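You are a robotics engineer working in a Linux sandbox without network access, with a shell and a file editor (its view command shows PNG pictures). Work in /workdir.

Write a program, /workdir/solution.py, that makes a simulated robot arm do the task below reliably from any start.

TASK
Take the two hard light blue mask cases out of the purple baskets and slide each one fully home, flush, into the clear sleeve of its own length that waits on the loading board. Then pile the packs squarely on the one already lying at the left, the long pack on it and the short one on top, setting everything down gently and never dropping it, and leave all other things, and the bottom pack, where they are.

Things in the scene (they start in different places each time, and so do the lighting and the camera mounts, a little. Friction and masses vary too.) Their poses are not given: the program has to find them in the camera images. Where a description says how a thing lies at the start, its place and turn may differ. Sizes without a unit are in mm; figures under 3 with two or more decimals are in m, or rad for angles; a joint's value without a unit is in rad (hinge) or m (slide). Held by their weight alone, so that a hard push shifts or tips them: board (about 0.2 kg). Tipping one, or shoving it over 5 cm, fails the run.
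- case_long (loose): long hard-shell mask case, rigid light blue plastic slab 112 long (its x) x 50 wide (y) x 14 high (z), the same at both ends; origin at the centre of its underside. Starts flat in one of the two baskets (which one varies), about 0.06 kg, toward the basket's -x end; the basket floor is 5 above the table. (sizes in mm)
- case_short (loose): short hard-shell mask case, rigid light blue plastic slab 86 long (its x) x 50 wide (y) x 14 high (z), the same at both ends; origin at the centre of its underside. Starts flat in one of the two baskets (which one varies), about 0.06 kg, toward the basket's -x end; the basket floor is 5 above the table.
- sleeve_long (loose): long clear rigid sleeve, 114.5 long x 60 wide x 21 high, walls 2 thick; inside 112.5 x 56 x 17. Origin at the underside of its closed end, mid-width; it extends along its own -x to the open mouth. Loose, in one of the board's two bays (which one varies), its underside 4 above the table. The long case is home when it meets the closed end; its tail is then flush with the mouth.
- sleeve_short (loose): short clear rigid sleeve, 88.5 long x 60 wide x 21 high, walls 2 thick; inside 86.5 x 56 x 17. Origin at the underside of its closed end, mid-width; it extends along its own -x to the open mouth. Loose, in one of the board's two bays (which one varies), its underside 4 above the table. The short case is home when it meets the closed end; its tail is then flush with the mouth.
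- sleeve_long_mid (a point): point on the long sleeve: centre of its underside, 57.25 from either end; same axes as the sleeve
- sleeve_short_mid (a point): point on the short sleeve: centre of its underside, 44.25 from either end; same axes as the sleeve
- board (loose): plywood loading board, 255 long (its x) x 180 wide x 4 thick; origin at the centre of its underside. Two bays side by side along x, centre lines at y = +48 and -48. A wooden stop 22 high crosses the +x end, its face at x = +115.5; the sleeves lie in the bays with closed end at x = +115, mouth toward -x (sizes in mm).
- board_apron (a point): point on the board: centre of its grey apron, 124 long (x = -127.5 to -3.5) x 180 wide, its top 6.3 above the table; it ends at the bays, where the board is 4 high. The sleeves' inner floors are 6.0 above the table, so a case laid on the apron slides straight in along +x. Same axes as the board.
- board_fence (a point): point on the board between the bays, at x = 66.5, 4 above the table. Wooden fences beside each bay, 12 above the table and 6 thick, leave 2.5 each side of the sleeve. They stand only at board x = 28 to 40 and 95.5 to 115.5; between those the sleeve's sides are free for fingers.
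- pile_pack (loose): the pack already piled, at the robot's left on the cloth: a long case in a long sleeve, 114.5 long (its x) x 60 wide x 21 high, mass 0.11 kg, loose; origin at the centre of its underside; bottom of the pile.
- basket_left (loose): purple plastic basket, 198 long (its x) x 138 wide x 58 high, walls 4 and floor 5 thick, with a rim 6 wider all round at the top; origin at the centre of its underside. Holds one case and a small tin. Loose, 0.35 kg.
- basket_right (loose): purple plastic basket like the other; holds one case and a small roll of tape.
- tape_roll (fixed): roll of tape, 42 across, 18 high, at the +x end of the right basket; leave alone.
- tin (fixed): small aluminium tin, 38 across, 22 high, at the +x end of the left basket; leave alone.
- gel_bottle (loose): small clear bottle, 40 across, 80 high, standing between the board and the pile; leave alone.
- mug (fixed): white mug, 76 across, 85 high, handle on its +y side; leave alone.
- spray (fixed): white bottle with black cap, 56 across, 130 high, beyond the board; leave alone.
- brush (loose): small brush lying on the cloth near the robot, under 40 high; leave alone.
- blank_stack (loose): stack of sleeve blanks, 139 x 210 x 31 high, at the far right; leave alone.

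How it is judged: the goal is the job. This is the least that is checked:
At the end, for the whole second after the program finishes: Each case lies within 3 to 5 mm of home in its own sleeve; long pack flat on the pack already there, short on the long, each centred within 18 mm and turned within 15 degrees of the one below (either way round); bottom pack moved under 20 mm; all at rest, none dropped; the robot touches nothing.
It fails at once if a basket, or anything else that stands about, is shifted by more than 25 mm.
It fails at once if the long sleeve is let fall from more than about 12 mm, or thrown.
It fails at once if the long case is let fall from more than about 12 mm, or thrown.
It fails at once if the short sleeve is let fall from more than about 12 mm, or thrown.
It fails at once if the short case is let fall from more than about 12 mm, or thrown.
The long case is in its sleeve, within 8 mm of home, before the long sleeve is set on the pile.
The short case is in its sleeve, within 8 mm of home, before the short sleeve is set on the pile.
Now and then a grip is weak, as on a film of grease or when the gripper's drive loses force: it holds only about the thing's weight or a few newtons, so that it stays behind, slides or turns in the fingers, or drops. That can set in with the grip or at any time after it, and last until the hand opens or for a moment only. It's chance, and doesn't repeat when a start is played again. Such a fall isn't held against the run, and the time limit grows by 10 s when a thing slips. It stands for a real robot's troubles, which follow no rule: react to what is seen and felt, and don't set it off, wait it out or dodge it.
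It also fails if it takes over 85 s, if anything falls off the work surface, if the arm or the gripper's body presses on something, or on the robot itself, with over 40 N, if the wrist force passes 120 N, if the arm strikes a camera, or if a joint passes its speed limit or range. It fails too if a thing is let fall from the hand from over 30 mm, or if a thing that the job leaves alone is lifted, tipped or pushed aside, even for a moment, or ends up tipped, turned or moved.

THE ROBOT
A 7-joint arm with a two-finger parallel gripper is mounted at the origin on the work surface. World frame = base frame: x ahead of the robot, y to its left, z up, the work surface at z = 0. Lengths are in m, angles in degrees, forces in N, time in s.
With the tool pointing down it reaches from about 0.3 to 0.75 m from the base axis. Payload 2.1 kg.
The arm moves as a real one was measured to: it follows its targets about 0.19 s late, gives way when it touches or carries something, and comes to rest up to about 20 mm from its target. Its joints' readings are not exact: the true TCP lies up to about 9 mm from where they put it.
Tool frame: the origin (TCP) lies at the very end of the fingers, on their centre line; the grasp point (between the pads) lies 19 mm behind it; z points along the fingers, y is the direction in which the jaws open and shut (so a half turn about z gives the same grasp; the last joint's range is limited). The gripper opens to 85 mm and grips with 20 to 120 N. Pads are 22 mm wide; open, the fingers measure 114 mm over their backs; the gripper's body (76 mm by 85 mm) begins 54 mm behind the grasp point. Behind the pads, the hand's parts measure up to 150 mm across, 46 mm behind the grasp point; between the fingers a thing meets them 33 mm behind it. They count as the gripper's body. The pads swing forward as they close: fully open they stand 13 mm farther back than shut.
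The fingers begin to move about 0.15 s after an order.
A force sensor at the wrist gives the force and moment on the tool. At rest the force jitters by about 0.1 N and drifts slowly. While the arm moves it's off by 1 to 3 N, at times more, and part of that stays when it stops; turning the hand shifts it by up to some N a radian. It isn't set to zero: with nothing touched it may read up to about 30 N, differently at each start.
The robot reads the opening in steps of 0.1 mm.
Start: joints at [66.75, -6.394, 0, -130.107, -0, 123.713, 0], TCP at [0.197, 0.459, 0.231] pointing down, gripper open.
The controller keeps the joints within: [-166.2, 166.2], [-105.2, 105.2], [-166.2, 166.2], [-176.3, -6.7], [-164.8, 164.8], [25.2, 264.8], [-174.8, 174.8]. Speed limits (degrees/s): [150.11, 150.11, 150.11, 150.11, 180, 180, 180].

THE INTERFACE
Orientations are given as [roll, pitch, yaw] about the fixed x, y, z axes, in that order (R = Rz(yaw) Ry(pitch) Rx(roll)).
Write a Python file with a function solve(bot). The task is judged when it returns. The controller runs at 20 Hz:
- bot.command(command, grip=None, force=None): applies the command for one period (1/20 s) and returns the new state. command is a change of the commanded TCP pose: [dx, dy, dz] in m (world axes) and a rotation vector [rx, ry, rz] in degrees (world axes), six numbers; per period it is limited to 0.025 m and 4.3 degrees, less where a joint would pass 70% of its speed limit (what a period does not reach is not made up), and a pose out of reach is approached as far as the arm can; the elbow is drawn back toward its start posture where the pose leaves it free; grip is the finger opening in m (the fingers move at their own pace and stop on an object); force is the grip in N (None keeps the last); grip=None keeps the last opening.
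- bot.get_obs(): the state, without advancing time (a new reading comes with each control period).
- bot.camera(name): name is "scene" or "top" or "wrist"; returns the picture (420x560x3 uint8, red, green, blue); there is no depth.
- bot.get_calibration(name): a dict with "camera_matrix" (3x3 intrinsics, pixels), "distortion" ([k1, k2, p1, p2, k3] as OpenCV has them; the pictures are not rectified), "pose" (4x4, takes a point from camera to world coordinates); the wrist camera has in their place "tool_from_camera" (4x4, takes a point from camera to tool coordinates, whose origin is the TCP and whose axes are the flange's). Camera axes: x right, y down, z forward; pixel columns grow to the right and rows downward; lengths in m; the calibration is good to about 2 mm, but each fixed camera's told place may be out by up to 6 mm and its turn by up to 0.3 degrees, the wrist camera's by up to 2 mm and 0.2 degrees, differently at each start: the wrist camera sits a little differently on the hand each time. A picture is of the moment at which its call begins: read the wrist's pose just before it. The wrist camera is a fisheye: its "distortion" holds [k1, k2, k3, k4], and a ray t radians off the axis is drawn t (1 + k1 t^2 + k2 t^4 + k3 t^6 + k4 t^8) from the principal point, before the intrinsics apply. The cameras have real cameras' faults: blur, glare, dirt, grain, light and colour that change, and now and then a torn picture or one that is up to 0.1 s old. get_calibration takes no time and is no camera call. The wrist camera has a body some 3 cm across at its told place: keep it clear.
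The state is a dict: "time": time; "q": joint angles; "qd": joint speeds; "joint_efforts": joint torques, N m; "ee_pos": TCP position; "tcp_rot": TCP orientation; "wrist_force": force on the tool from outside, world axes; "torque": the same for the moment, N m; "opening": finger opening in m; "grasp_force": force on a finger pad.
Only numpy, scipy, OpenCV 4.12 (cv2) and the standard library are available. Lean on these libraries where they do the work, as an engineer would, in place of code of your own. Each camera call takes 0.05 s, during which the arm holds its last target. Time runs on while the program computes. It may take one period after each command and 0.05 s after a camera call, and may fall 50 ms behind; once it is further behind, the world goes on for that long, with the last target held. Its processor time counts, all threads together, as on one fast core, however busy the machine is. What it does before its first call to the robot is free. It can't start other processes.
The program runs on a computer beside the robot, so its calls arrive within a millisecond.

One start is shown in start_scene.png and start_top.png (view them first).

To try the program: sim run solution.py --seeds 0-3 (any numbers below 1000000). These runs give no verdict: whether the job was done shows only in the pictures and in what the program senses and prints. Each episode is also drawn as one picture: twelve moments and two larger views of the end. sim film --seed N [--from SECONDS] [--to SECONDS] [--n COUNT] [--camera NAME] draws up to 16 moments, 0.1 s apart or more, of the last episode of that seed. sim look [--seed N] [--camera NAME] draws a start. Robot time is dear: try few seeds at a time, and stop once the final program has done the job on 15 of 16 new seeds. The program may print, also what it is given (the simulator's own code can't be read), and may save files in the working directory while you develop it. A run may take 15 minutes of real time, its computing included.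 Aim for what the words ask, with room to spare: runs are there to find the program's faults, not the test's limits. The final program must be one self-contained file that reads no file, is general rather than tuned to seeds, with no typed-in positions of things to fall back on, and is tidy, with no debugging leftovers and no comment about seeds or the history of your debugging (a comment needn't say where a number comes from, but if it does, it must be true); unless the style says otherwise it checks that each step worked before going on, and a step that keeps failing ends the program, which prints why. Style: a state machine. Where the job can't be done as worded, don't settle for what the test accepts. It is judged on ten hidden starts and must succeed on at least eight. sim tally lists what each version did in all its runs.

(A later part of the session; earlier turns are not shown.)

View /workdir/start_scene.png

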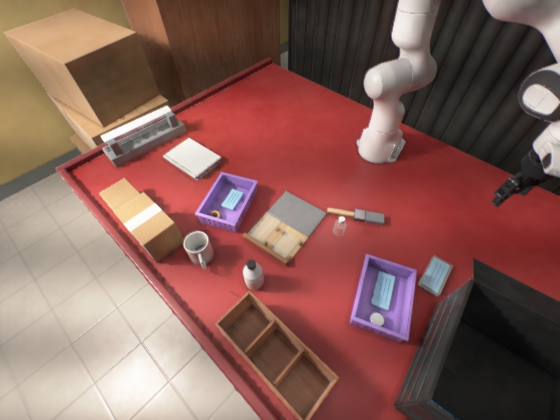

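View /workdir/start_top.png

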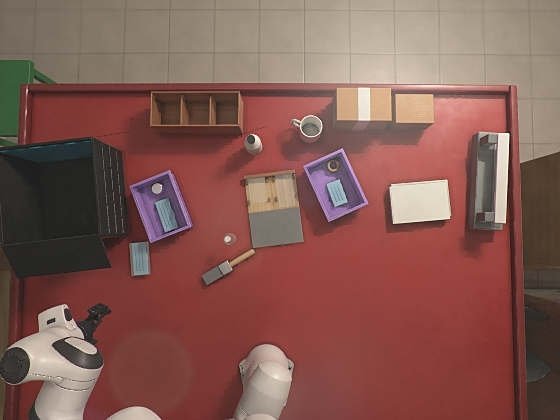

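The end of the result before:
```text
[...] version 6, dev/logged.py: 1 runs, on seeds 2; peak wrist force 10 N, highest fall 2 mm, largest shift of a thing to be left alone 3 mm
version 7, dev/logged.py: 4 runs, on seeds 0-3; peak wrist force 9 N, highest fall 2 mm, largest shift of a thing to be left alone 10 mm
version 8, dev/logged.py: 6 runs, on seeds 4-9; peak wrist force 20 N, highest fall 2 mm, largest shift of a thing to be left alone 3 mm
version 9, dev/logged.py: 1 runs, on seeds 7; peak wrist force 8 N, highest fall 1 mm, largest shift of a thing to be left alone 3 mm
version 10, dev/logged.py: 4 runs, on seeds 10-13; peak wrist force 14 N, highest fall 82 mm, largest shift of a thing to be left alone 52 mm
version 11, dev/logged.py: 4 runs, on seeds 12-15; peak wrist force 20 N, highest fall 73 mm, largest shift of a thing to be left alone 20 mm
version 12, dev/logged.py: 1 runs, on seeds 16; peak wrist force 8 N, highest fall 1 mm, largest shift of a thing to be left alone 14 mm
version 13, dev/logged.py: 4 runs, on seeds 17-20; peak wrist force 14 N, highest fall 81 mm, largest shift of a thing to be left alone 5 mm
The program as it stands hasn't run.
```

```bash
cd /workdir; sim film --seed 17 --from 11 --to 36 --n 16 --camera wrist; cat solution.py | sed -n '1,215p'
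```

```bash
cd /workdir; sed -n '215,620p' solution.py
```

```bash
cd /workdir; sed -n '620,$p' solution.py; ls -t pics | head -2
```

```text
picture: /workdir/pics/part_3_17.png
"""Load two mask cases into their sleeves and pile the packs.

A pose is [x, y, z, tilt about x, tilt about y, yaw] in m and rad. The hand's pose has zero tilt when
it points straight down. A case's pose, and the pile's, is that of the centre of its top face.
"""
from collections import Counter, deque
from dataclasses import dataclass

import cv2
import numpy as np
from scipy.ndimage import gaussian_filter1d
from scipy.optimize import least_squares
from scipy.spatial.transform import Rotation as Rot

# ------------------------------------------------------------------------------------- geometry

CASE_WIDTH, CASE_HEIGHT = .050, .014
PACK_WIDTH, PACK_HEIGHT = .060, .021
LONG, SHORT = .112, .086
SLEEVE_EXTRA = .0025                    # a sleeve is this much longer than its case
BASKET_FLOOR, APRON_TOP, BAY_FLOOR = .005, .0063, .004
BAY_Y, CLOSED_END_X, APRON_END_X = .048, .115, -.0035
CASE_IN_PACK = .016                     # height of a case's top over its sleeve's underside
PAD_HALF = .011
CARRY_Z = .105                          # clears the baskets, the gel bottle and the mug


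def flat(x, y, z, yaw):
    return np.array([x, y, z, 0, 0, yaw], float)


def to_rot(pose):
    return Rot.from_rotvec([pose[3], pose[4], 0]) * Rot.from_rotvec([0, 0, pose[5]])


def to_world(pose, points):
    return to_rot(pose).apply(points) + pose[:3]


def to_local(pose, points):
    return to_rot(pose).apply(np.asarray(points) - pose[:3], inverse=True)


def shifted(pose, dx=0., dy=0., dz=0., turn=0.):
    """The level pose reached by a step along a pose's own axes."""
    return flat(*to_world(flat(*pose[:3], pose[5]), [dx, dy, dz]), pose[5] + turn)


def at_height(pose, z):
    return flat(pose[0], pose[1], z, pose[5])


def rightward(pose, distance):
    return pose - [0, distance, 0, 0, 0, 0]


def facing_out(pose):
    """The same place, turned by half turns to suit the range of the last joint."""
    bearing = np.arctan2(pose[1], pose[0]) / 2
    return flat(*pose[:3], (pose[5] - bearing + np.pi / 2) % np.pi - np.pi / 2 + bearing)


def tip_setback(opening):
    """How far behind the TCP the finger tips stand, for links that swing on a 57 mm arc."""
    return .057 - np.sqrt(.057 ** 2 - (opening / 2 - .005) ** 2)


# --------------------------------------------------------------------------------------- vision

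# Typical colours. They are matched only by normalised correlation, so exposure matters little.
CLOTH, GREY, WOOD = (185, 70, 70), (150, 150, 150), (220, 195, 150)
PURPLE, BLUE, PALE_BLUE, HAZY_RED = (140, 100, 195), (140, 185, 205), (165, 190, 205), (175, 145, 150)
OPPONENT = np.float32([[1, -1, 0], [0, -1, 1], [0, .4, 0]])
NOT_RED, CYAN, YELLOW = (-.6, 1, 0), (-.8, 1, 0), (.5, .5, -1)

BOARD_LOOK = [(.145, .11, 0, CLOTH), (.1275, .09, 0, WOOD), (.062, .09, -.0655, GREY)]
BASKET_LOOK = [(.12, .09, 0, CLOTH), (.105, .075, 0, PURPLE), (.045, .022, -.02, (140, 150, 200))]
BOARD_EDGES = [((APRON_END_X, .09, APRON_TOP), (-.1275, .09, APRON_TOP), NOT_RED),
               ((-.1275, .09, APRON_TOP), (-.1275, -.09, APRON_TOP), NOT_RED),
               ((-.1275, -.09, APRON_TOP), (APRON_END_X, -.09, APRON_TOP), NOT_RED),
               ((APRON_END_X, .09, APRON_TOP), (APRON_END_X, -.09, APRON_TOP), YELLOW),
               ((0, -.09, BAY_FLOOR), (.1, -.09, BAY_FLOOR), NOT_RED),
               ((.1, .09, BAY_FLOOR), (0, .09, BAY_FLOOR), NOT_RED)]

# How far a pose may be from its guess.
PLANE_SPREAD = np.array([.02, .02, .0001, .001, .001, .1])
LEVEL_SPREAD = np.array([.02, .02, .01, .003, .003, .1])
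TILTED_SPREAD = np.array([.02, .02, .01, .03, .03, .1])
HELD_SPREAD = np.array([.02, .02, .005, .01, .1, .02])


def case_look(length, ground):
    return [(length / 2 + .016, CASE_WIDTH / 2 + .016, 0, ground), (length / 2, CASE_WIDTH / 2, 0, BLUE)]


def pack_look(length, under=0.):
    """A pack on the cloth, or on top of others that show for the length `under`."""
    return [(max(length, under) / 2 + .016, PACK_WIDTH / 2 + .014, 0, CLOTH),
            (length / 2 + .002, PACK_WIDTH / 2 + .001, 0, HAZY_RED),
            (max(length, under) / 2 - .001, CASE_WIDTH / 2 - .001, 0, PALE_BLUE)]


def case_edges(length):
    """The outline of a case's top face, which shows 1 mm inside its sides."""
    c = np.array([(1, -1, 0), (1, 1, 0), (-1, 1, 0), (-1, -1, 0)]) * (length / 2 - .001, CASE_WIDTH / 2 - .001, 0)
    return [(c[i], c[(i + 1) % 4], CYAN) for i in range(4)]


class View:
    """One picture, the place it was taken from, and which of its pixels are not hidden."""

    def __init__(self, image, calibration, hand=None, opening=None):
        self.image = image.astype(np.float32)
        self.K, self.D = calibration["camera_matrix"], calibration["distortion"]
        self.free = np.ones(image.shape[:2], np.float32)
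        if hand is None:
            self.lens, self.T = cv2, calibration["pose"]
        else:
            tool = np.eye(4)
            tool[:3, :3], tool[:3, 3] = to_rot(hand).as_matrix() * [1, -1, -1], hand[:3]
            self.lens, self.T = cv2.fisheye, tool @ calibration["tool_from_camera"]
            self.hide_hand(hand, opening / 2)

    def hide_hand(self, hand, half):
        finger = (-.012, .012), ((half - .001, 0), (half + .009, 0), (half - .001, .04), (half + .03, .04))
        links = (-.02, .02), ((half - .003, .04), (half + .03, .04), (.075, .075), (.004, .1))
        palm = (-.02, .06), ((0, .075), (.05, .075), (0, .12), (.05, .12))
        for side in (-1, 1):
            for xs, section in (finger, links, palm):
                self.hide(to_world(hand, [(x, side * y, z) for x in xs for y, z in section]))

    def hide(self, points):
        cv2.fillConvexPoly(self.free, cv2.convexHull(self.project(points).astype(np.int32)), 0)

    def project(self, points):
        local = ((np.reshape(points, (-1, 3)) - self.T[:3, 3]) @ self.T[:3, :3])[:, None]
        return self.lens.projectPoints(local, np.zeros(3), np.zeros(3), self.K, self.D)[0][:, 0]

    def sample(self, pixels, layer=None):
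        return cv2.remap(self.image if layer is None else layer, pixels.astype(np.float32), None, cv2.INTER_LINEAR)

    def plan(self, pose, half, cell):
        """The picture redrawn in a pose's xy plane: columns along its x, rows along its y."""
        n = int(np.ceil(half / cell / 8))
        gx, gy = np.meshgrid(*[np.arange(-n, n + 1) * 8 * cell] * 2)
        knots = self.project(to_world(pose, np.c_[gx.ravel(), gy.ravel(), np.zeros(gx.size)]))
        knots = knots.reshape(*gx.shape, 2).astype(np.float32)
        return self.sample(cv2.warpAffine(knots, np.float32([[8, 0, 0], [0, 8, 0]]), (16 * n + 1,) * 2))

    def patch(self, pose, half_x, half_y):
        """Colours along a rectangle's x, every half millimetre, averaged across it."""
        gx, gy = np.meshgrid(np.arange(-half_x, half_x + 1e-6, .0005), np.linspace(-half_y, half_y, 24))
        pixels = self.project(to_world(pose, np.c_[gx.ravel(), gy.ravel(), np.zeros(gx.size)]))
        return self.sample(pixels.reshape(*gx.shape, 2)).mean(0)


def paint(look, cell):
    """A template from (half length, half width, x of centre, colour) boxes; the first is the ground."""
    nx, ny = round(look[0][0] / cell), round(look[0][1] / cell)
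    x, y = np.meshgrid(np.arange(-nx, nx + 1) * cell, np.arange(-ny, ny + 1) * cell)
    out = np.zeros((*x.shape, 3)) + look[0][3]
    for hx, hy, cx, colour in look[1:]:
        cover = np.clip((hx - abs(x - cx)) / cell + .5, 0, 1) * np.clip((hy - abs(y)) / cell + .5, 0, 1)
        out += cover[..., None] * (colour - out)
    return out.astype(np.float32) @ OPPONENT.T


def search(view, look, around, reach, turns, cell, avoid=()):
    """Best match of a template near a pose, outside the (centre, radius) circles; returns (pose, score)."""
    template = paint(look, cell)
    ty, tx = np.array(template.shape[:2]) // 2
    plan = view.plan(around, reach + np.hypot(*look[0][:2]), cell) @ OPPONENT.T
    plan += 3 * np.random.default_rng(0).standard_normal(plan.shape, np.float32)    # blank areas must not match
    mid, n = len(plan) // 2, round(reach / cell)
    gx, gy = np.meshgrid(*[np.arange(-n, n + 1) * cell] * 2)
    best = (around, -1)
    for turn in np.radians(turns):
        A = np.array([[np.cos(turn), -np.sin(turn)], [np.sin(turn), np.cos(turn)]])
        turned = cv2.warpAffine(plan, np.c_[A, mid - A @ [n + tx, n + ty]], (2 * (n + tx) + 1, 2 * (n + ty) + 1),
                                flags=cv2.INTER_LINEAR | cv2.WARP_INVERSE_MAP)
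        score = cv2.matchTemplate(turned, template, cv2.TM_CCOEFF_NORMED)
        score[np.hypot(gx, gy) > reach] = -1
        frame = shifted(around, turn=turn)
        for centre, radius in avoid:
            x, y, _ = to_local(frame, centre[:3])
            score[np.hypot(gx - x, gy - y) < radius] = -1
        _, top, _, (i, j) = cv2.minMaxLoc(score)
        if top > best[1]:
            best = (shifted(frame, gx[j, i], gy[j, i]), top)
    return best


def search_table(view, look, height, turns, avoid=()):
    """Search all that the arm can reach, coarsely and then finely."""
    pose, _ = search(view, look, flat(.5, 0, height, 0), .5, turns, .008, avoid)
    return search(view, look, pose, .012, range(-8, 9, 2), .003)


def search_any(view, looks, around, reach, turns, cell, heights, avoid=()):
    """Best match of any of the templates at any of these heights."""
    return max((search(view, look, at_height(around, z), reach, turns, cell, avoid) for look in looks for z in heights),
               key=lambda match: match[1])


def fit_edges(view, edges, guess, spread, spans=(7, 3)):
    """Refine a pose until the model's edges fall on the picture's.

    An edge is (start, end, colour weights): seen from above, the weighted colour falls from its left
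    to its right. `spread` is the guess's uncertainty. Returns (pose, share of visible points that fit).
    """
    points, along, weights = [], [], []
    for start, end, weight in edges:
        run = np.subtract(end, start)
        count = max(8, int(np.linalg.norm(run) / .005))
        points.append(start + np.linspace(.08, .92, count)[:, None] * run)
```

```text
        points.append(start + np.linspace(.08, .92, count)[:, None] * run)
        along.append(np.tile(run / np.linalg.norm(run), (count, 1)))
        weights.append(np.tile(weight, (count, 1)))
    points, along, weights = map(np.vstack, (points, along, weights))
    pose, share = guess.copy(), 0.
    for span in spans:
        pixels = view.project(to_world(pose, points))
        tangent = view.project(to_world(pose, points + .001 * along)) - pixels
        tangent /= np.linalg.norm(tangent, axis=1)[:, None]
        normal = np.c_[-tangent[:, 1], tangent[:, 0]]
        steps = np.arange(-span - 1.5, span + 1.6, .25)
        grid = pixels[:, None] + steps[:, None] * normal[:, None]
        colours = sum(view.sample(grid + k * tangent[:, None]) for k in (-1.5, 0, 1.5)) / 3
        fall = -4 * gaussian_filter1d((colours * weights[:, None]).sum(2), 3, order=1, mode="nearest")
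        peak = fall[:, 4:-4].argmax(1) + 4
        visible = view.sample(grid, view.free).min(1) > .5
        use = visible & (fall[np.arange(len(peak)), peak] > 2.5) & (abs(steps[peak]) < span + .4)
        if use.sum() < 12:
            return guess, 0.
        found = (pixels + steps[peak][:, None] * normal)[use]

        def misfit(p):
            return ((view.project(to_world(p, points[use])) - found) * normal[use]).sum(1)

        def cost(p):
            error = misfit(p)
            return np.r_[error / (1 + (error * 5 / span) ** 2) ** .3, (p - guess) / spread]

        pose = least_squares(cost, pose, x_scale=spread, max_nfev=8).x
        share = (abs(misfit(pose)) < 1).sum() / visible.sum()
    return pose, share


def tail_offset(view, foot):
    """How far along x a case's tail is from where its foot should be; returns ([offset], contrast)."""
    colours = view.patch(foot, .03, .018)
    rise = gaussian_filter1d(colours[:, 2] - colours[:, 0], 2, order=1, mode="nearest")
    return np.array([rise.argmax() * .0005 - .03]), 5 * rise.max()


def short_sleeve_vote(view, board):
    """Positive if the short sleeve is in the +y bay: it leaves bare, yellower wood before its mouth."""
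    def yellowness(x, y, half_x):
        r, g, b = view.patch(shifted(board, x, y, .015), half_x, .02).mean(0)
        return (r + g - 2 * b) / (r + g + b + 1)

    return sum(side * (yellowness(.014, side * BAY_Y, .007) - yellowness(.066, side * BAY_Y, .02)) for side in (1, -1))


# ------------------------------------------------------------------------------------------ arm

DT = .05
DH = [(0, .333, 0), (0, 0, -90), (0, .316, 90), (.0825, 0, 90), (-.0825, .384, -90), (0, 0, 90), (.088, 0, 90)]
FLANGE, TOOL = .107, .1734
SENSOR_TO_TIPS = .19
# Stiffness, damping and friction of the arm, fitted to its logged response to test moves.
JOINT_K, FLANGE_K = np.diag([37., 25, 50, 21, 34, 27, 10]), np.diag([390., 380, 360, 15, 15, 15])
JOINT_B, FLANGE_B = np.diag([5.6, 5.7, 5.5, 4.9, 2.5, 2.1, .9]), np.diag([32., 32, 32, 2, 2, 2])
FRICTION = np.array([.72, .96, .65, .81, .71, .84, .44])
GRIP_FORCE = 40
SAG_FORCE = 3.
ELBOW_RETURN = .7
TRIM_CLIP = np.array([.003, .003, .003, .015, .015, .015])


def arm_model(q):
    """TCP Jacobian and joint-space stiffness, damping and rough inertia."""
    T, origins, axes = np.eye(4), [], []
    for (a, d, alpha), angle in zip(DH, q):
        ca, sa, c, s = np.cos(np.radians(alpha)), np.sin(np.radians(alpha)), np.cos(angle), np.sin(angle)
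        T = T @ np.array([[c, -s, 0, a], [s * ca, c * ca, -sa, -sa * d], [s * sa, c * sa, ca, ca * d], [0, 0, 0, 1]])
        origins.append(T[:3, 3])
        axes.append(T[:3, 2])
    origins, axes = np.array(origins), np.array(axes)

    def jacobian(point, joints=7):
        return np.vstack([np.cross(axes, point - origins).T, axes.T]) * (np.arange(7) < joints)

    flange = origins[6] + FLANGE * axes[6]
    Jf, Je, Jw = jacobian(flange), jacobian(origins[3], 3)[:3], jacobian(origins[4], 4)[:3]
    inertia = .12 * np.eye(7) + 6 * Je.T @ Je + 3.3 * Jw.T @ Jw + 2 * Jf[:3].T @ Jf[:3]
    return jacobian(flange + TOOL * axes[6]), JOINT_K + Jf.T @ FLANGE_K @ Jf, JOINT_B + Jf.T @ FLANGE_B @ Jf, inertia


class Trouble(Exception):
    """A step did not work; `state` is where to carry on."""

    def __init__(self, reason, state=None):
        super().__init__(reason)
        self.state = state


class Arm:
    """Makes the soft, sticky arm follow a reference to about a millimetre, and works the gripper."""

    def __init__(self, bot):
        self.bot = bot
        self.tilt_error = np.zeros(2)       # of the joints' reading, about the radial and tangential axes
        self.yaw_error = 0.
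        self.wrenches = deque(maxlen=5)
        self.contact = np.zeros(6)          # the wrench that stopped the last move
        self.read(bot.get_obs())
        self.sent = flat(*self.pose[:3], self.pose[5])
        self.refs = [self.pose] * 5
        self.trim = np.zeros(7)
        self.grip, self.squeeze = None, GRIP_FORCE
        self.held_width = None

    def read(self, obs):
        R = Rot.from_euler("xyz", obs["tcp_rot"], degrees=True).as_matrix()
        self.obs, self.opening, self.pad_force = obs, obs["opening"], obs["grasp_force"]
        self.wrench = np.r_[obs["wrist_force"], obs["torque"]]
        self.wrenches.append(self.wrench)
        self.pose = np.r_[obs["ee_pos"], R[1, 2], -R[0, 2], np.arctan2(R[1, 0], R[0, 0]) - self.yaw_error]
        self.pose[3:5] -= self.bearing() @ self.tilt_error

    def bearing(self):
        c, s = self.pose[:2] / np.linalg.norm(self.pose[:2])
        return np.array([[c, -s], [s, c]])

    def correct_reading(self, tilt, yaw):
        """Take in how far the hand's reported orientation was found to be out."""
        self.tilt_error += self.bearing().T @ tilt
        self.yaw_error += yaw
        self.sent[5] -= yaw
        self.read(self.obs)
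        self.refs = [self.pose] * 5

    @property
    def ref(self):
        return self.refs[0]

    def step(self, ref):
        """One period: cancel the arm's inertia, damping and friction, and feed back what is left."""
        r = self.refs = [ref] + self.refs[:4]
        q, qd = np.radians(self.obs["q"]), np.radians(self.obs["qd"])
        J, K, B, M = arm_model(q)
        Ji = np.linalg.pinv(J)
        error = .7 * r[3] + .3 * r[4] - self.pose
        ahead = error + .055 * ((r[2] - r[4]) / (2 * DT) - J @ qd)
        speed, accel = Ji @ (r[0] - r[2]) / (2 * DT), Ji @ (r[0] - 2 * r[1] + r[2]) / DT ** 2
        wanted = speed + 4 * Ji @ ahead - ELBOW_RETURN * q[2] * (np.eye(7) - Ji @ J)[:, 2]
        self.trim = .995 * self.trim + .07 * K @ Ji @ np.clip(error, -TRIM_CLIP, TRIM_CLIP)
        torque = M @ accel + B @ speed + .95 * FRICTION * np.tanh(wanted / .01) + SAG_FORCE * J[2] + self.trim
        delta = r[1] + ahead + J @ np.linalg.solve(K, torque) - self.sent
        delta[:3] /= max(1, np.linalg.norm(delta[:3]) / .024)
        delta[3:] /= max(1, np.linalg.norm(delta[3:]) / .07)
        turn = (to_rot(self.sent + delta) * to_rot(self.sent).inv()).as_rotvec(degrees=True)
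        self.sent = self.sent + delta
        self.read(self.bot.command([*delta[:3], *turn], self.grip, self.squeeze))

    def hold(self, seconds):
        for _ in range(round(seconds / DT)):
            self.step(self.ref)

    def halt(self):
        self.refs = [flat(*self.pose[:3], self.ref[5])] * 5

    def brake(self):
        velocity = self.refs[0] - self.refs[1]
        for share in (.8, .6, .4, .2, 0):
            self.step(self.ref + share * velocity)

    def check_hold(self):
        """Stop and report it if the fingers have closed on nothing."""
        if self.held_width and self.opening < self.held_width - .006:
            self.held_width = None
            self.brake()
            raise Trouble("it slipped from the fingers", "lost")

    def move(self, *targets, speed=.42, accel=1.3, limit=15., settle=.15, least_grip=0.):
        """Go smoothly through the targets.

        Returns False, having stopped, on meeting `limit` newtons or if the pads press less than `least_grip`.
        """
        start, rest = self.ref, np.median(self.wrenches, axis=0)
        legs = np.diff([start, *targets], axis=0)
        distance, angle = np.linalg.norm(legs[:, :3], axis=1), abs(legs[:, 5])
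        times = np.max([1.875 * distance / speed, np.sqrt(5.77 * distance / accel), 1.6 * angle,
                        np.full(len(legs), .25)], axis=0)
        begins = np.r_[0, np.cumsum(times[:-1] - .4 * np.minimum(times[:-1], times[1:]))]
        for t in np.arange(DT, (begins + times).max() + settle + DT, DT):
            u = np.clip((t - begins) / times, 0, 1)
            self.step(start + (u ** 3 * (10 - 15 * u + 6 * u ** 2)) @ legs)
            self.check_hold()
            self.contact = self.wrench - rest
            if np.linalg.norm(self.contact[:3]) > limit:
                self.halt()
                return False
            if self.pad_force < least_grip:
                self.brake()
                return False
        return True

    def travel(self, *targets, **options):
        if not self.move(*targets, **options):
            raise Trouble("the hand met something on its way")

    def feel(self, target, speed, stopped):
        """Go straight to the target, unless `stopped(change of wrench)` holds for two periods.

        `speed(distance left)` sets the pace. Returns whether it was stopped.
        """
        self.hold(.2)
        rest, trim, start = np.median(self.wrenches, axis=0), self.trim, self.ref
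        length = np.linalg.norm(target[:3] - start[:3]) + 1e-6
        done, pace, hits, spare = 0., 0., 0, 4
        while spare:
            pace = min(pace + .2 * DT, speed(length - done))
            done = min(length, done + pace * DT)
            spare -= done == length
            self.step(start + (target - start) * done / length)
            self.check_hold()
            self.contact = self.wrench - rest
            hits = hits + 1 if stopped(self.contact) else 0
            if hits == 2:
                self.trim = trim
                self.halt()
                return True
        return False

    def fingers(self, opening):
        """Move the fingers and wait until they arrive or stop on something."""
        self.grip, self.held_width = opening, None
        self.hold(.2)
        for _ in range(20):
            before = self.opening
            self.step(self.ref)
            if abs(self.opening - before) < .0003 or abs(self.opening - opening) < .001:
                break

    def grasp(self, width):
        """Close on a thing of this width; if that is not what the fingers find, open them again."""
        was = self.opening
        self.squeeze = GRIP_FORCE
        self.fingers(0.)
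        if abs(self.opening - width) < .004:
            self.held_width = width
            return True
        self.fingers(was)
        return False


# ------------------------------------------------------------------------------------------ job

# Height of the TCP over the underside of the thing gripped.
CASE_GRIP_Z = .0035 - tip_setback(CASE_WIDTH)
PACK_GRIP_Z = .004 - tip_setback(PACK_WIDTH)
STRAY_GRIP_Z = .008 - tip_setback(PACK_WIDTH)       # keeps the tips above the board's fences
ENTRY_SHIFTS = (0, .0015, -.0015, .003, -.003)      # sideways, for successive tries at a sleeve's mouth


@dataclass
class Item:
    """A case and its sleeve."""
    name: str
    length: float
    pose: np.ndarray = None                 # of the case, wherever it was last known to lie
    bay_y: float = 0.
    stage: str = "case"                     # "case", "pack" in its bay, "stray" pack, or "piled"
    disturbed: bool = False                 # it has fallen, so its height and tilt are unknown
    entry_tries: int = 0
    pushes: int = 0

    @property
    def looks(self):
        bare = [case_look(self.length, ground) for ground in (CLOTH, PURPLE, GREY, WOOD)]
        return bare if self.stage == "case" else bare + [pack_look(self.length)]

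    @property
    def mouth_x(self):
        return CLOSED_END_X - self.length - SLEEVE_EXTRA


class Job:
    """The state machine. Each state is a method that returns the name of the next, or raises Trouble.

    survey > view_pile > view_board > choose, and then for the long and the short case:
        pick_case > lay_case > enter_case > push_home > choose > pick_pack > pile_pack > check_pile > choose
    After a slip:
        lost > find > choose > pick_case, or > pick_stray > return_pack > push_home; drag_clear makes room to grip
    """

    TRIES = 5

    def __init__(self, bot):
        self.bot, self.arm = bot, Arm(bot)
        self.calibration = {name: bot.get_calibration(name) for name in ("top", "wrist")}
        self.items = [Item("long", LONG), Item("short", SHORT)]
        self.item = self.items[0]
        self.board = self.pile = None       # the board's underside and the pile's top face
        self.pile_in_doubt = False
        self.aside = 0.                     # how far right of the pile the hand must keep to pass the bin
        self.bay_vote = 0.
        self.in_hand = np.zeros(2)          # where the wrist camera puts a held case, from the TCP
        self.grip_z = 0.                    # height of the TCP over the underside of what is held
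        self.blocked_side = 0               # which finger last came down on something: +1 left, -1 right
        self.tail_x = 0.                    # from the TCP: the tail of the case in a held pack
        self.rear_x = 0.                    # on the board: the end of what is to be pushed home

    def run(self):
        state, failures = "survey", Counter()
        while state != "done":
            try:
                state = getattr(self, state)()
            except Trouble as trouble:
                print(f"{self.arm.obs['time']:.1f} s, {state} ({self.item.name}): {trouble}")
                failures[state, self.item.name] += 1
                if failures[state, self.item.name] == self.TRIES:
                    print(f"Stopping: {state} failed {self.TRIES} times.")
                    return
                state = trouble.state or state
        print(f"Both packs are piled, at {self.arm.obs['time']:.1f} s.")

    # ---- measuring

    def top_view(self):
        frames = [self.bot.camera("top") for _ in range(3)]
        return View(cv2.GaussianBlur(np.median(frames, axis=0), (0, 0), .6), self.calibration["top"])

    def wrist_view(self):
        self.arm.read(self.bot.get_obs())
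        return View(self.bot.camera("wrist"), self.calibration["wrist"], self.arm.pose, self.arm.opening)

    def measure(self, fit, spread=(.001, .001, .002, .01, .01, .012), least=.55):
        """Fit wrist pictures until two agree, as one may be torn or stale. Returns their mean, or None."""
        poses = []
        for _ in range(5):
            pose, quality = fit(self.wrist_view())
            if quality >= least:
                for other in poses:
                    if (abs(pose - other) < spread).all():
                        return (pose + other) / 2
                poses.append(pose)
            self.arm.hold(DT)
        return None

    def measure_pile(self, guess, length):
        look = pack_look(length, .9 * LONG)

        def fit(view):
            pose, _ = search(view, look, guess, .025, range(-9, 10, 3), .002)
            return search(view, look, pose, .003, np.arange(-2, 2.1, .5), .0007)

        return self.measure(fit, (.002, .002, 1, 1, 1, .02))

    def measure_board(self):
        pose = self.measure(lambda view: fit_edges(view, BOARD_EDGES, self.board, LEVEL_SPREAD, (13, 4, 3)))
        if pose is None:
            raise Trouble("the board's edges are not where they were")
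        self.board = flat(*pose[:3], pose[5])

    def measure_lying(self):
        """Look at the case from above and note its pose. The height of a fallen one is told by its size."""
        item = self.item
        self.go_over(at_height(shifted(facing_out(item.pose), .02), max(.09, item.pose[2] + .06)))
        view, ground = self.wrist_view(), self.board[2] + BASKET_FLOOR + CASE_HEIGHT
        if item.disturbed:
            heights = ground + np.arange(0, .07, .012)
            guess, _ = search_any(view, item.looks, item.pose, .03, range(-12, 13, 4), .003, [item.pose[2]])
            guess, _ = search_any(view, item.looks, guess, .01, [0], .002, heights)
            guess[2] = ground - .001 if guess[2] < heights[2] else guess[2]
            pose = self.measure(lambda view: search_any(view, item.looks, guess, .006, range(-3, 4), .001, [guess[2]]),
                                (.002, .002, 1, 1, 1, .04))
        else:
            (guess, score), (_, other_score) = (
                search(view, case_look(length, PURPLE), item.pose, .034, range(-15, 16, 3), .002)
                for length in (item.length, LONG + SHORT - item.length))
            if item is self.items[0] and other_score > score + .03:
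                item.pose, self.items[1].pose = self.items[1].pose, item.pose
                raise Trouble("this is the other case")
            pose = self.measure(lambda view: fit_edges(view, case_edges(item.length), guess, PLANE_SPREAD))
        if pose is None:
            raise Trouble("the wrist camera does not find it", "find")
        item.pose = facing_out(pose)

    def measure_held_case(self, grip_z):
        """Where the held case is from the TCP, as the wrist camera has it; unchanged if it cannot be made out."""
        def fit(view):
            hand = self.arm.pose
            guess = np.r_[to_world(hand, [*self.in_hand, CASE_HEIGHT - grip_z]), hand[3:]]
            pose, share = fit_edges(view, case_edges(self.item.length), guess, HELD_SPREAD, (9, 4, 3))
            return to_local(hand, pose[:3])[:2], share

        held = self.measure(fit, (.0015, .001))
        return self.in_hand if held is None else held

    def measure_tail(self, foot):
        offset = self.measure(lambda view: tail_offset(view, foot), .0011, least=12)
        return None if offset is None else offset[0]

    def on_board(self, pose):
        return to_local(self.board, pose[:3])

    # ---- moving

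    def go_over(self, target, **options):
        """Go to the target; if it is not close by, cross at carrying height."""
        arm, path = self.arm, [target]
        if np.linalg.norm(target[:2] - arm.ref[:2]) > .04:
            if target[2] < CARRY_Z - .02:
                path.insert(0, at_height(target, CARRY_Z))
            if arm.ref[2] < CARRY_Z - .02:
                path.insert(0, at_height(arm.ref, CARRY_Z))
        arm.travel(*path, **options)
```

```text

    def before_bay(self, x, z, y=0.):
        """The hand's pose on the bay's centre line, at this x and z of the board."""
        return shifted(self.board, x, self.item.bay_y - self.in_hand[1] + y, z)

    def beside_pile(self, x):
        """A place over the pile that keeps the hand away from the tall bin at its left."""
        return at_height(rightward(shifted(self.pile, x), .035), CARRY_Z)

    def straddle(self, target, width):
        """Come down round a thing. A basket's rim may stop the finger links a little above a case's full depth."""
        arm, item = self.arm, self.item
        leeway = .009 if width == CASE_WIDTH else .002
        clear = arm.move(at_height(target, max(target[2] + .017, arm.ref[2] - .01)), shifted(target, dz=.005),
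                         speed=.08 if item.disturbed else .2, limit=6)
        if clear or arm.pose[2] < target[2] + .0075:
            clear = not arm.feel(target, lambda left: .012, lambda wrench: wrench[2] > 2)
        if clear:
            return
        if arm.pose[2] > target[2] + leeway:
            force, moment = to_rot(arm.pose).apply(arm.contact.reshape(2, 3), inverse=True)
            self.blocked_side = np.sign(moment[0] - SENSOR_TO_TIPS * force[1])
            arm.move(shifted(arm.ref, dz=.03), limit=50)
            state = None
            if item.disturbed and item.stage == "pack":
                item.stage, state = "stray", "find"
            elif item.disturbed:
                state = "drag_clear"
            item.disturbed = True
            raise Trouble("the fingers met something on the way down", state)
        swing = tip_setback(arm.opening) - tip_setback(width)
        arm.move(at_height(target, np.clip(target[2] + .006, arm.pose[2], arm.pose[2] + swing)), settle=0)

    def take(self, underside, grip_z, width):
        """Grip a thing and lift it to carrying height. If the grip goes weak on the way up, put it back and regrip."""
        arm = self.arm
        self.straddle(shifted(underside, dz=grip_z), width)
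        start, opening = arm.ref, arm.opening
        for least_grip in (.75 * GRIP_FORCE, .75 * GRIP_FORCE, 0):
            if not arm.grasp(width):
                raise Trouble("the fingers did not close on it", "lost")
            self.grip_z = arm.pose[2] - underside[2]
            if arm.move(at_height(start, max(CARRY_Z, start[2] + .03)), settle=0, least_grip=least_grip):
                return
            print(f"{arm.obs['time']:.1f} s: the grip is not sound, so it is taken afresh")
            if arm.pose[2] > start[2] + .02:
                self.lower(start)
            self.set_down(start)
            arm.fingers(opening)
            arm.move(start, settle=0)
        raise Trouble("it cannot be lifted", "lost")

    def lower(self, rest, speed=.2):
        """Bring what is held to just over its place. Returns False, having backed off, if it meets something."""
        arm = self.arm
        if arm.move(at_height(rest, max(rest[2] + .02, arm.ref[2] - .005)), shifted(rest, dz=.01), speed=speed, limit=5.5):
            return True
        contact = arm.contact
        arm.move(shifted(arm.ref, dz=.005) + np.r_[.004 * contact[:2] / np.linalg.norm(contact[:3]), 0, 0, 0, 0], limit=30)
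        arm.contact = contact
        return False

    def set_down(self, rest):
        """Feel down until what is held rests; `rest` is where the hand should then be. Returns whether it does.

        A thing that has turned in the fingers touches early, and is pressed level under a lighter grip.
        """
        arm = self.arm
        if np.linalg.norm(arm.ref[:2] - rest[:2]) > .001:
            arm.move(at_height(rest, arm.ref[2]), speed=.05)

        def resting(wrench):
            early = arm.pose[2] > rest[2] + .005
            if early and wrench[2] > 3:
                arm.squeeze = 20
            return wrench[2] > (9 if early else 1.5)

        return arm.feel(shifted(rest, dz=-.005), lambda left: np.clip(3 * (left - .007), .012, .03), resting)

    # ---- states: finding things

    def survey(self):
        view = self.top_view()
        board, score = search_table(view, BOARD_LOOK, .005, range(-50, 51, 10))
        scores, baskets = [score], []
        for _ in range(2):
            basket, score = search_table(view, BASKET_LOOK, .05, range(-60, 61, 15), [(b, .13) for b in baskets])
            baskets.append(basket)
            scores.append(score)
        taken = [(board, .12)] + [(basket, .1) for basket in baskets]
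        pile, score = search_table(view, pack_look(LONG), PACK_HEIGHT, range(-90, 90, 12), taken)
        if min(score, *scores) < .4:
            raise Trouble("the board, a basket or the pile is not to be seen")
        self.pile = facing_out(pile)
        self.board, _ = fit_edges(view, BOARD_EDGES, at_height(board, 0), PLANE_SPREAD, (3, 2))
        self.bay_vote = short_sleeve_vote(view, self.board)
        matches = [[search(view, case_look(item.length, PURPLE), at_height(basket, BASKET_FLOOR + CASE_HEIGHT),
                           .05, range(-24, 25, 4), .003) for basket in baskets] for item in self.items]
        long_in = int(matches[0][1][1] + matches[1][0][1] > matches[0][0][1] + matches[1][1][1])
        self.items[0].pose, self.items[1].pose = matches[0][long_in][0], matches[1][1 - long_in][0]
        return "view_pile"

    def view_pile(self):
        self.arm.grip = .07
        self.go_over(self.beside_pile(.02))
        pose = self.measure_pile(self.pile, LONG)
        if pose is None:
            raise Trouble("the wrist camera does not find the pile")
        self.pile, self.pile_in_doubt, self.aside = pose, False, 0.
        return "choose" if self.item.bay_y else "view_board"

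    def view_board(self):
        """Measure the board from two places, which also shows how far the hand's tilt and yaw readings are out."""
        arm, hands, boards = self.arm, [], []
        arm.grip = .085
        for x in (-.03, .07):
            arm.travel(shifted(self.board, x, 0, CARRY_Z + .01), settle=.25)
            guess, _ = search(self.wrist_view(), BOARD_LOOK, at_height(self.board, .005), .025, range(-4, 5, 2), .003)
            pose = self.measure(lambda view: fit_edges(view, BOARD_EDGES, at_height(guess, 0), TILTED_SPREAD, (9, 4, 3)))
            if pose is None:
                raise Trouble("the wrist camera does not find the board")
            hands.append(arm.pose)
            boards.append(pose)
        self.bay_vote += short_sleeve_vote(self.wrist_view(), pose)
        self.items[1].bay_y = np.copysign(BAY_Y, self.bay_vote)
        self.items[0].bay_y = -self.items[1].bay_y
        step, drift = (hands[0] - hands[1])[:3], (boards[1] - boards[0])[:3]
        error = np.r_[0, 0, 0, np.mean(boards, axis=0)[3:5], np.cross(step, drift)[2] / (step @ step)]
        centre = arm.pose[:3] + to_local(error, pose[:3] - arm.pose[:3])
        self.board = flat(*centre, pose[5] - error[5])
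        self.pile[5] -= error[5]
        for thing in (self.pile, *(item.pose for item in self.items)):
            thing[2] += self.board[2]
        arm.correct_reading(error[3:5], error[5])
        return "choose"

    def choose(self):
        for item in self.items:
            if item.stage != "piled":
                self.item = item
                pile_hidden = item.stage == "stray" and np.linalg.norm(item.pose[:2] - self.pile[:2]) < .05
                if self.pile_in_doubt and not pile_hidden:
                    return "view_pile"
                return {"case": "pick_case", "pack": "pick_pack", "stray": "pick_stray"}[item.stage]
        return "done"

    # ---- states: the case

    def pick_case(self):
        arm, item = self.arm, self.item
        arm.grip = CASE_WIDTH + .012
        self.measure_lying()
        self.take(shifted(item.pose, dz=-CASE_HEIGHT), CASE_GRIP_Z, CASE_WIDTH)
        arm.hold(.1)
        self.in_hand[0] = 0
        self.in_hand = self.measure_held_case(self.grip_z)
        return "lay_case"

    def lay_case(self):
        """Lay the case on the apron, let it settle flat, and take it again at full depth."""
        arm, item = self.arm, self.item
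        x = APRON_END_X - .005 - item.length / 2 - self.in_hand[0]
        self.go_over(at_height(self.before_bay(x, 0), CARRY_Z), settle=0)
        rest = self.before_bay(x, APRON_TOP + self.grip_z)
        self.lower(rest)
        self.set_down(rest)
        item.pose = shifted(self.board, x, item.bay_y, APRON_TOP + CASE_HEIGHT)
        arm.fingers(CASE_WIDTH + .005)
        arm.move(self.before_bay(x, APRON_TOP + CASE_GRIP_Z), settle=0)
        if not arm.grasp(CASE_WIDTH):
            raise Trouble("the case is not between the fingers", "lost")
        return "enter_case"

    def enter_case(self):
        """Guide the case's nose into the mouth, and on until the fingers are near the sleeve."""
        arm, item = self.arm, self.item
        arm.move(shifted(arm.ref, dz=arm.pose[2] - arm.ref[2] + .0008), settle=.05)
        self.measure_board()
        self.in_hand[0] = self.measure_held_case(CASE_GRIP_Z)[0]
        z, y = self.on_board(arm.ref)[2], ENTRY_SHIFTS[item.entry_tries % len(ENTRY_SHIFTS)]
        touch_x = item.mouth_x - item.length / 2 - self.in_hand[0]
        arm.travel(self.before_bay(touch_x - .008, z, y), accel=.5, limit=8, settle=.05)
        board_before, across = self.board, to_rot(self.board).apply([0, 1, 0])

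        # The light board slides under about 1 N. That shows best in the wrist's moment, and in the picture.
        caught = arm.feel(self.before_bay(touch_x + .006, z, y), lambda left: .018,
                          lambda wrench: wrench[3:] @ across > .12 + .1 * max(0, wrench[2]))
        self.measure_board()
        if caught or to_local(board_before, self.board[:3])[0] > .0025:
            item.entry_tries += 1
            arm.move(self.before_bay(touch_x - .009, z - .0008, y), accel=.5)
            arm.fingers(CASE_WIDTH + .005)
            arm.grasp(CASE_WIDTH)
            raise Trouble("the case caught on the sleeve's mouth")
        arm.travel(self.before_bay(item.mouth_x - PAD_HALF - .008, z, y), speed=.08, limit=6, settle=.1)
        self.rear_x = self.on_board(arm.pose)[0] + self.in_hand[0] - item.length / 2
        arm.fingers(CASE_WIDTH + .012)
        return "push_home"

    def push_home(self):
        """Get behind the case and push it with two finger tips until the pads feel the stop."""
        arm, item = self.arm, self.item
        z, home_x = APRON_TOP + .005, item.mouth_x - PAD_HALF
        behind = self.before_bay(self.rear_x - PAD_HALF - .008, z)
        arm.travel(at_height(behind, max(behind[2], arm.ref[2])), behind, limit=8, settle=0)
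        arm.fingers(.022)
        pads = []

        def stopped(wrench):
            pads.append(arm.pad_force)
            near = self.on_board(arm.pose)[0] > home_x - .005
            return pads[-1] > max(.2, 2 * np.median(pads)) if near else len(pads) > 4 and min(pads[-4:]) > .35

        met = arm.feel(self.before_bay(home_x + .006, z), lambda left: np.clip(3.5 * (left - .008), .01, .07), stopped)
        end, board_before = arm.pose, self.board
        arm.move(shifted(arm.ref, -.005), settle=0)
        self.measure_board()
        self.rear_x = self.on_board(end)[0] + PAD_HALF
        if self.rear_x < item.mouth_x - .005:
            raise Trouble("the case jammed short of home")
        if not met and to_local(board_before, self.board[:3])[0] < .0035:
            raise Trouble("the push did not meet the stop")
        item.pushes += 1
        arm.travel(shifted(arm.ref, dz=.035), settle=0)
        item.stage, item.disturbed = "pack", False
        return "choose"

    # ---- states: the pack

    def pack_in_bay(self):
        return self.before_bay((self.item.mouth_x + CLOSED_END_X) / 2 + .001, BAY_FLOOR)

    def pick_pack(self):
        """See from over the mouth that the case is flush, and take the pack between the fences."""
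        arm, item = self.arm, self.item
        arm.grip = PACK_WIDTH + .014
        above = self.before_bay(item.mouth_x + .06, .048)
        if np.linalg.norm(above[:2] - arm.ref[:2]) > .12:
            self.go_over(above)
        else:
            arm.travel(at_height(arm.ref, above[2]), above)
        self.measure_board()
        item.pose = shifted(self.pack_in_bay(), dz=CASE_IN_PACK)
        offset = self.measure_tail(shifted(self.board, item.mouth_x + .0005, item.bay_y, APRON_TOP))
        if item.disturbed and (offset is None or offset > .006):
            item.stage = "stray"
            raise Trouble("the pack is not in its bay", "find")
        if offset is not None and offset < (-.002 if item.pushes < 2 else -.003):
            self.rear_x = item.mouth_x + offset
            raise Trouble(f"the case stands out by {-1000 * offset:.0f} mm", "push_home")
        self.tail_x = item.mouth_x + .0005 - self.on_board(self.pack_in_bay())[0]
        self.take(self.pack_in_bay(), PACK_GRIP_Z, PACK_WIDTH)
        return "pile_pack"

    def pile_pack(self):
        """Carry the pack to just short of the pile, see that the case has not slid, and set it down."""
        arm = self.arm
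        arm.travel(self.beside_pile(-.035), accel=1.1)
        offset = self.measure_tail(shifted(arm.pose, self.tail_x, 0, .002 - self.grip_z))
        if offset is not None and not -.0025 < offset < .005:
            raise Trouble("the pack has turned in the fingers, or the case has slid in it", "return_pack")
        for _ in range(4):
            rest = rightward(shifted(self.pile, .001, -self.in_hand[1], self.grip_z), self.aside)
            if self.lower(rest, speed=.14) or arm.contact[1] > -2 or self.aside >= .012:
                break
            self.aside += .004
        if not self.set_down(rest):
            self.pile_in_doubt = True
            raise Trouble("the pile was not felt under the pack", "return_pack")
        return "check_pile"

    def check_pile(self):
        arm, item = self.arm, self.item
        arm.fingers(PACK_WIDTH + .012)
        top = rightward(shifted(self.pile, dz=PACK_HEIGHT), self.aside)
        if self.aside:
            arm.move(rightward(arm.ref, .003), settle=0)
        while not arm.move(at_height(arm.ref, CARRY_Z), speed=.15 if self.aside else .25, limit=6, settle=0):
            if arm.ref[1] < top[1] - .03:
                raise Trouble("the hand cannot rise from the pile")
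            arm.move(rightward(arm.ref, .004), limit=30)
        arm.travel(shifted(self.beside_pile(.05), dz=.01))
        pose = self.measure_pile(top, item.length)
        if pose is None or np.linalg.norm(pose[:2] - top[:2]) > .01 or abs(pose[5] - top[5]) > np.radians(6):
            item.stage, item.disturbed, self.pile_in_doubt = "stray", True, True
            item.pose = shifted(top if pose is None else pose, dz=CASE_IN_PACK - PACK_HEIGHT)
            raise Trouble("the pack does not lie squarely on the pile", "pick_stray")
        self.pile, item.stage = shifted(self.pile, dz=PACK_HEIGHT), "piled"
        return "choose"

    # ---- states: recovering from a slip

    def lost(self):
        arm, item = self.arm, self.item
        item.disturbed = True
        from_pile = to_local(self.pile, arm.pose[:3])
        if item.stage != "case" and np.hypot(*from_pile[:2]) < .006 + self.aside and from_pile[2] < .03:
            return "check_pile"
        if np.linalg.norm(arm.pose[:2] - item.pose[:2]) < .015 and item.stage != "stray":
            return "choose"
        item.stage = "case" if item.stage == "case" else "stray"
        item.pose = arm.ref
        return "find"

    def find(self):
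        """Look from high up for a case, bare or in its sleeve, near where it was lost."""
        arm, item = self.arm, self.item
        around, ground = facing_out(item.pose), self.board[2] + CASE_IN_PACK
        arm.grip = .07
        above = at_height(shifted(around, .04), .17)
        arm.travel(at_height(arm.ref, max(CARRY_Z, arm.ref[2] + .01)), above)
        others = [(other.pose, .035) for other in self.items if other is not item and other.stage == "case"]
        view = self.wrist_view()
        pose, _ = search_any(view, item.looks, around, .17, range(-90, 90, 12), .005, [ground + .01],
                             others + [(self.pile, .04)])
        pose, score = search_any(view, item.looks, pose, .015, range(-8, 9, 4), .002, ground + np.array([0, .025, .05]))
        if score < .6:
            if np.linalg.norm(around[:2] - self.pile[:2]) > .12:
                raise Trouble("it is not to be seen")
            pose, _ = search_any(view, item.looks, self.pile, .04, range(-40, 41, 5), .002, [self.pile[2] + CASE_IN_PACK])
        item.pose, item.disturbed = pose, True
        self.pile_in_doubt |= np.linalg.norm(pose[:2] - self.pile[:2]) < .14
        return "choose"

    def drag_clear(self):
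        """Press on a fallen thing's top with shut fingers and draw it away from what is in one finger's way."""
        arm, item = self.arm, self.item
        press = shifted(item.pose, dy=-.008 * self.blocked_side)
        arm.grip = 0.
        arm.travel(at_height(press, max(arm.ref[2], press[2] + .04)), shifted(press, dz=.018), speed=.2, limit=6)
        if arm.feel(shifted(press, dz=-.008), lambda left: .025, lambda wrench: wrench[2] > 1.5):
            arm.move(shifted(arm.ref, dz=-.002), shifted(arm.ref, 0, -.03 * self.blocked_side, -.002), speed=.07)
            item.pose = shifted(item.pose, dy=-.025 * self.blocked_side)
        arm.travel(shifted(arm.ref, dz=.03), settle=0)
        return "choose"

    def pick_stray(self):
        arm, item = self.arm, self.item
        arm.grip = PACK_WIDTH + .016
        self.measure_lying()
        self.take(shifted(item.pose, dz=-CASE_IN_PACK), STRAY_GRIP_Z, PACK_WIDTH)
        return "return_pack"

    def return_pack(self):
        """Put a pack back in its bay against the stop, so that its case can be pushed home again."""
        arm, item = self.arm, self.item
        x, z = self.on_board(self.pack_in_bay())[0], BAY_FLOOR + self.grip_z
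        self.go_over(at_height(self.before_bay(x - .035, 0), CARRY_Z), accel=1.1)
        self.measure_board()
        self.lower(self.before_bay(x - .035, z))
        across = to_rot(self.board).apply([0, 1, 0])
        met = arm.feel(self.before_bay(x - .003, self.on_board(arm.ref)[2]), lambda left: .025,
                       lambda wrench: wrench[3:] @ across > .13)
        x = self.on_board(arm.pose)[0] - .002 * met
        self.set_down(self.before_bay(x, z + .002))
        arm.fingers(PACK_WIDTH + .012)
        arm.travel(at_height(arm.ref, self.board[2] + .04), settle=0)
        self.rear_x = x - item.length / 2 - .02
        return "push_home"


def solve(bot):
    cv2.setNumThreads(1)
    Job(bot).run()
part_3_17.png
film_31_20.png
```

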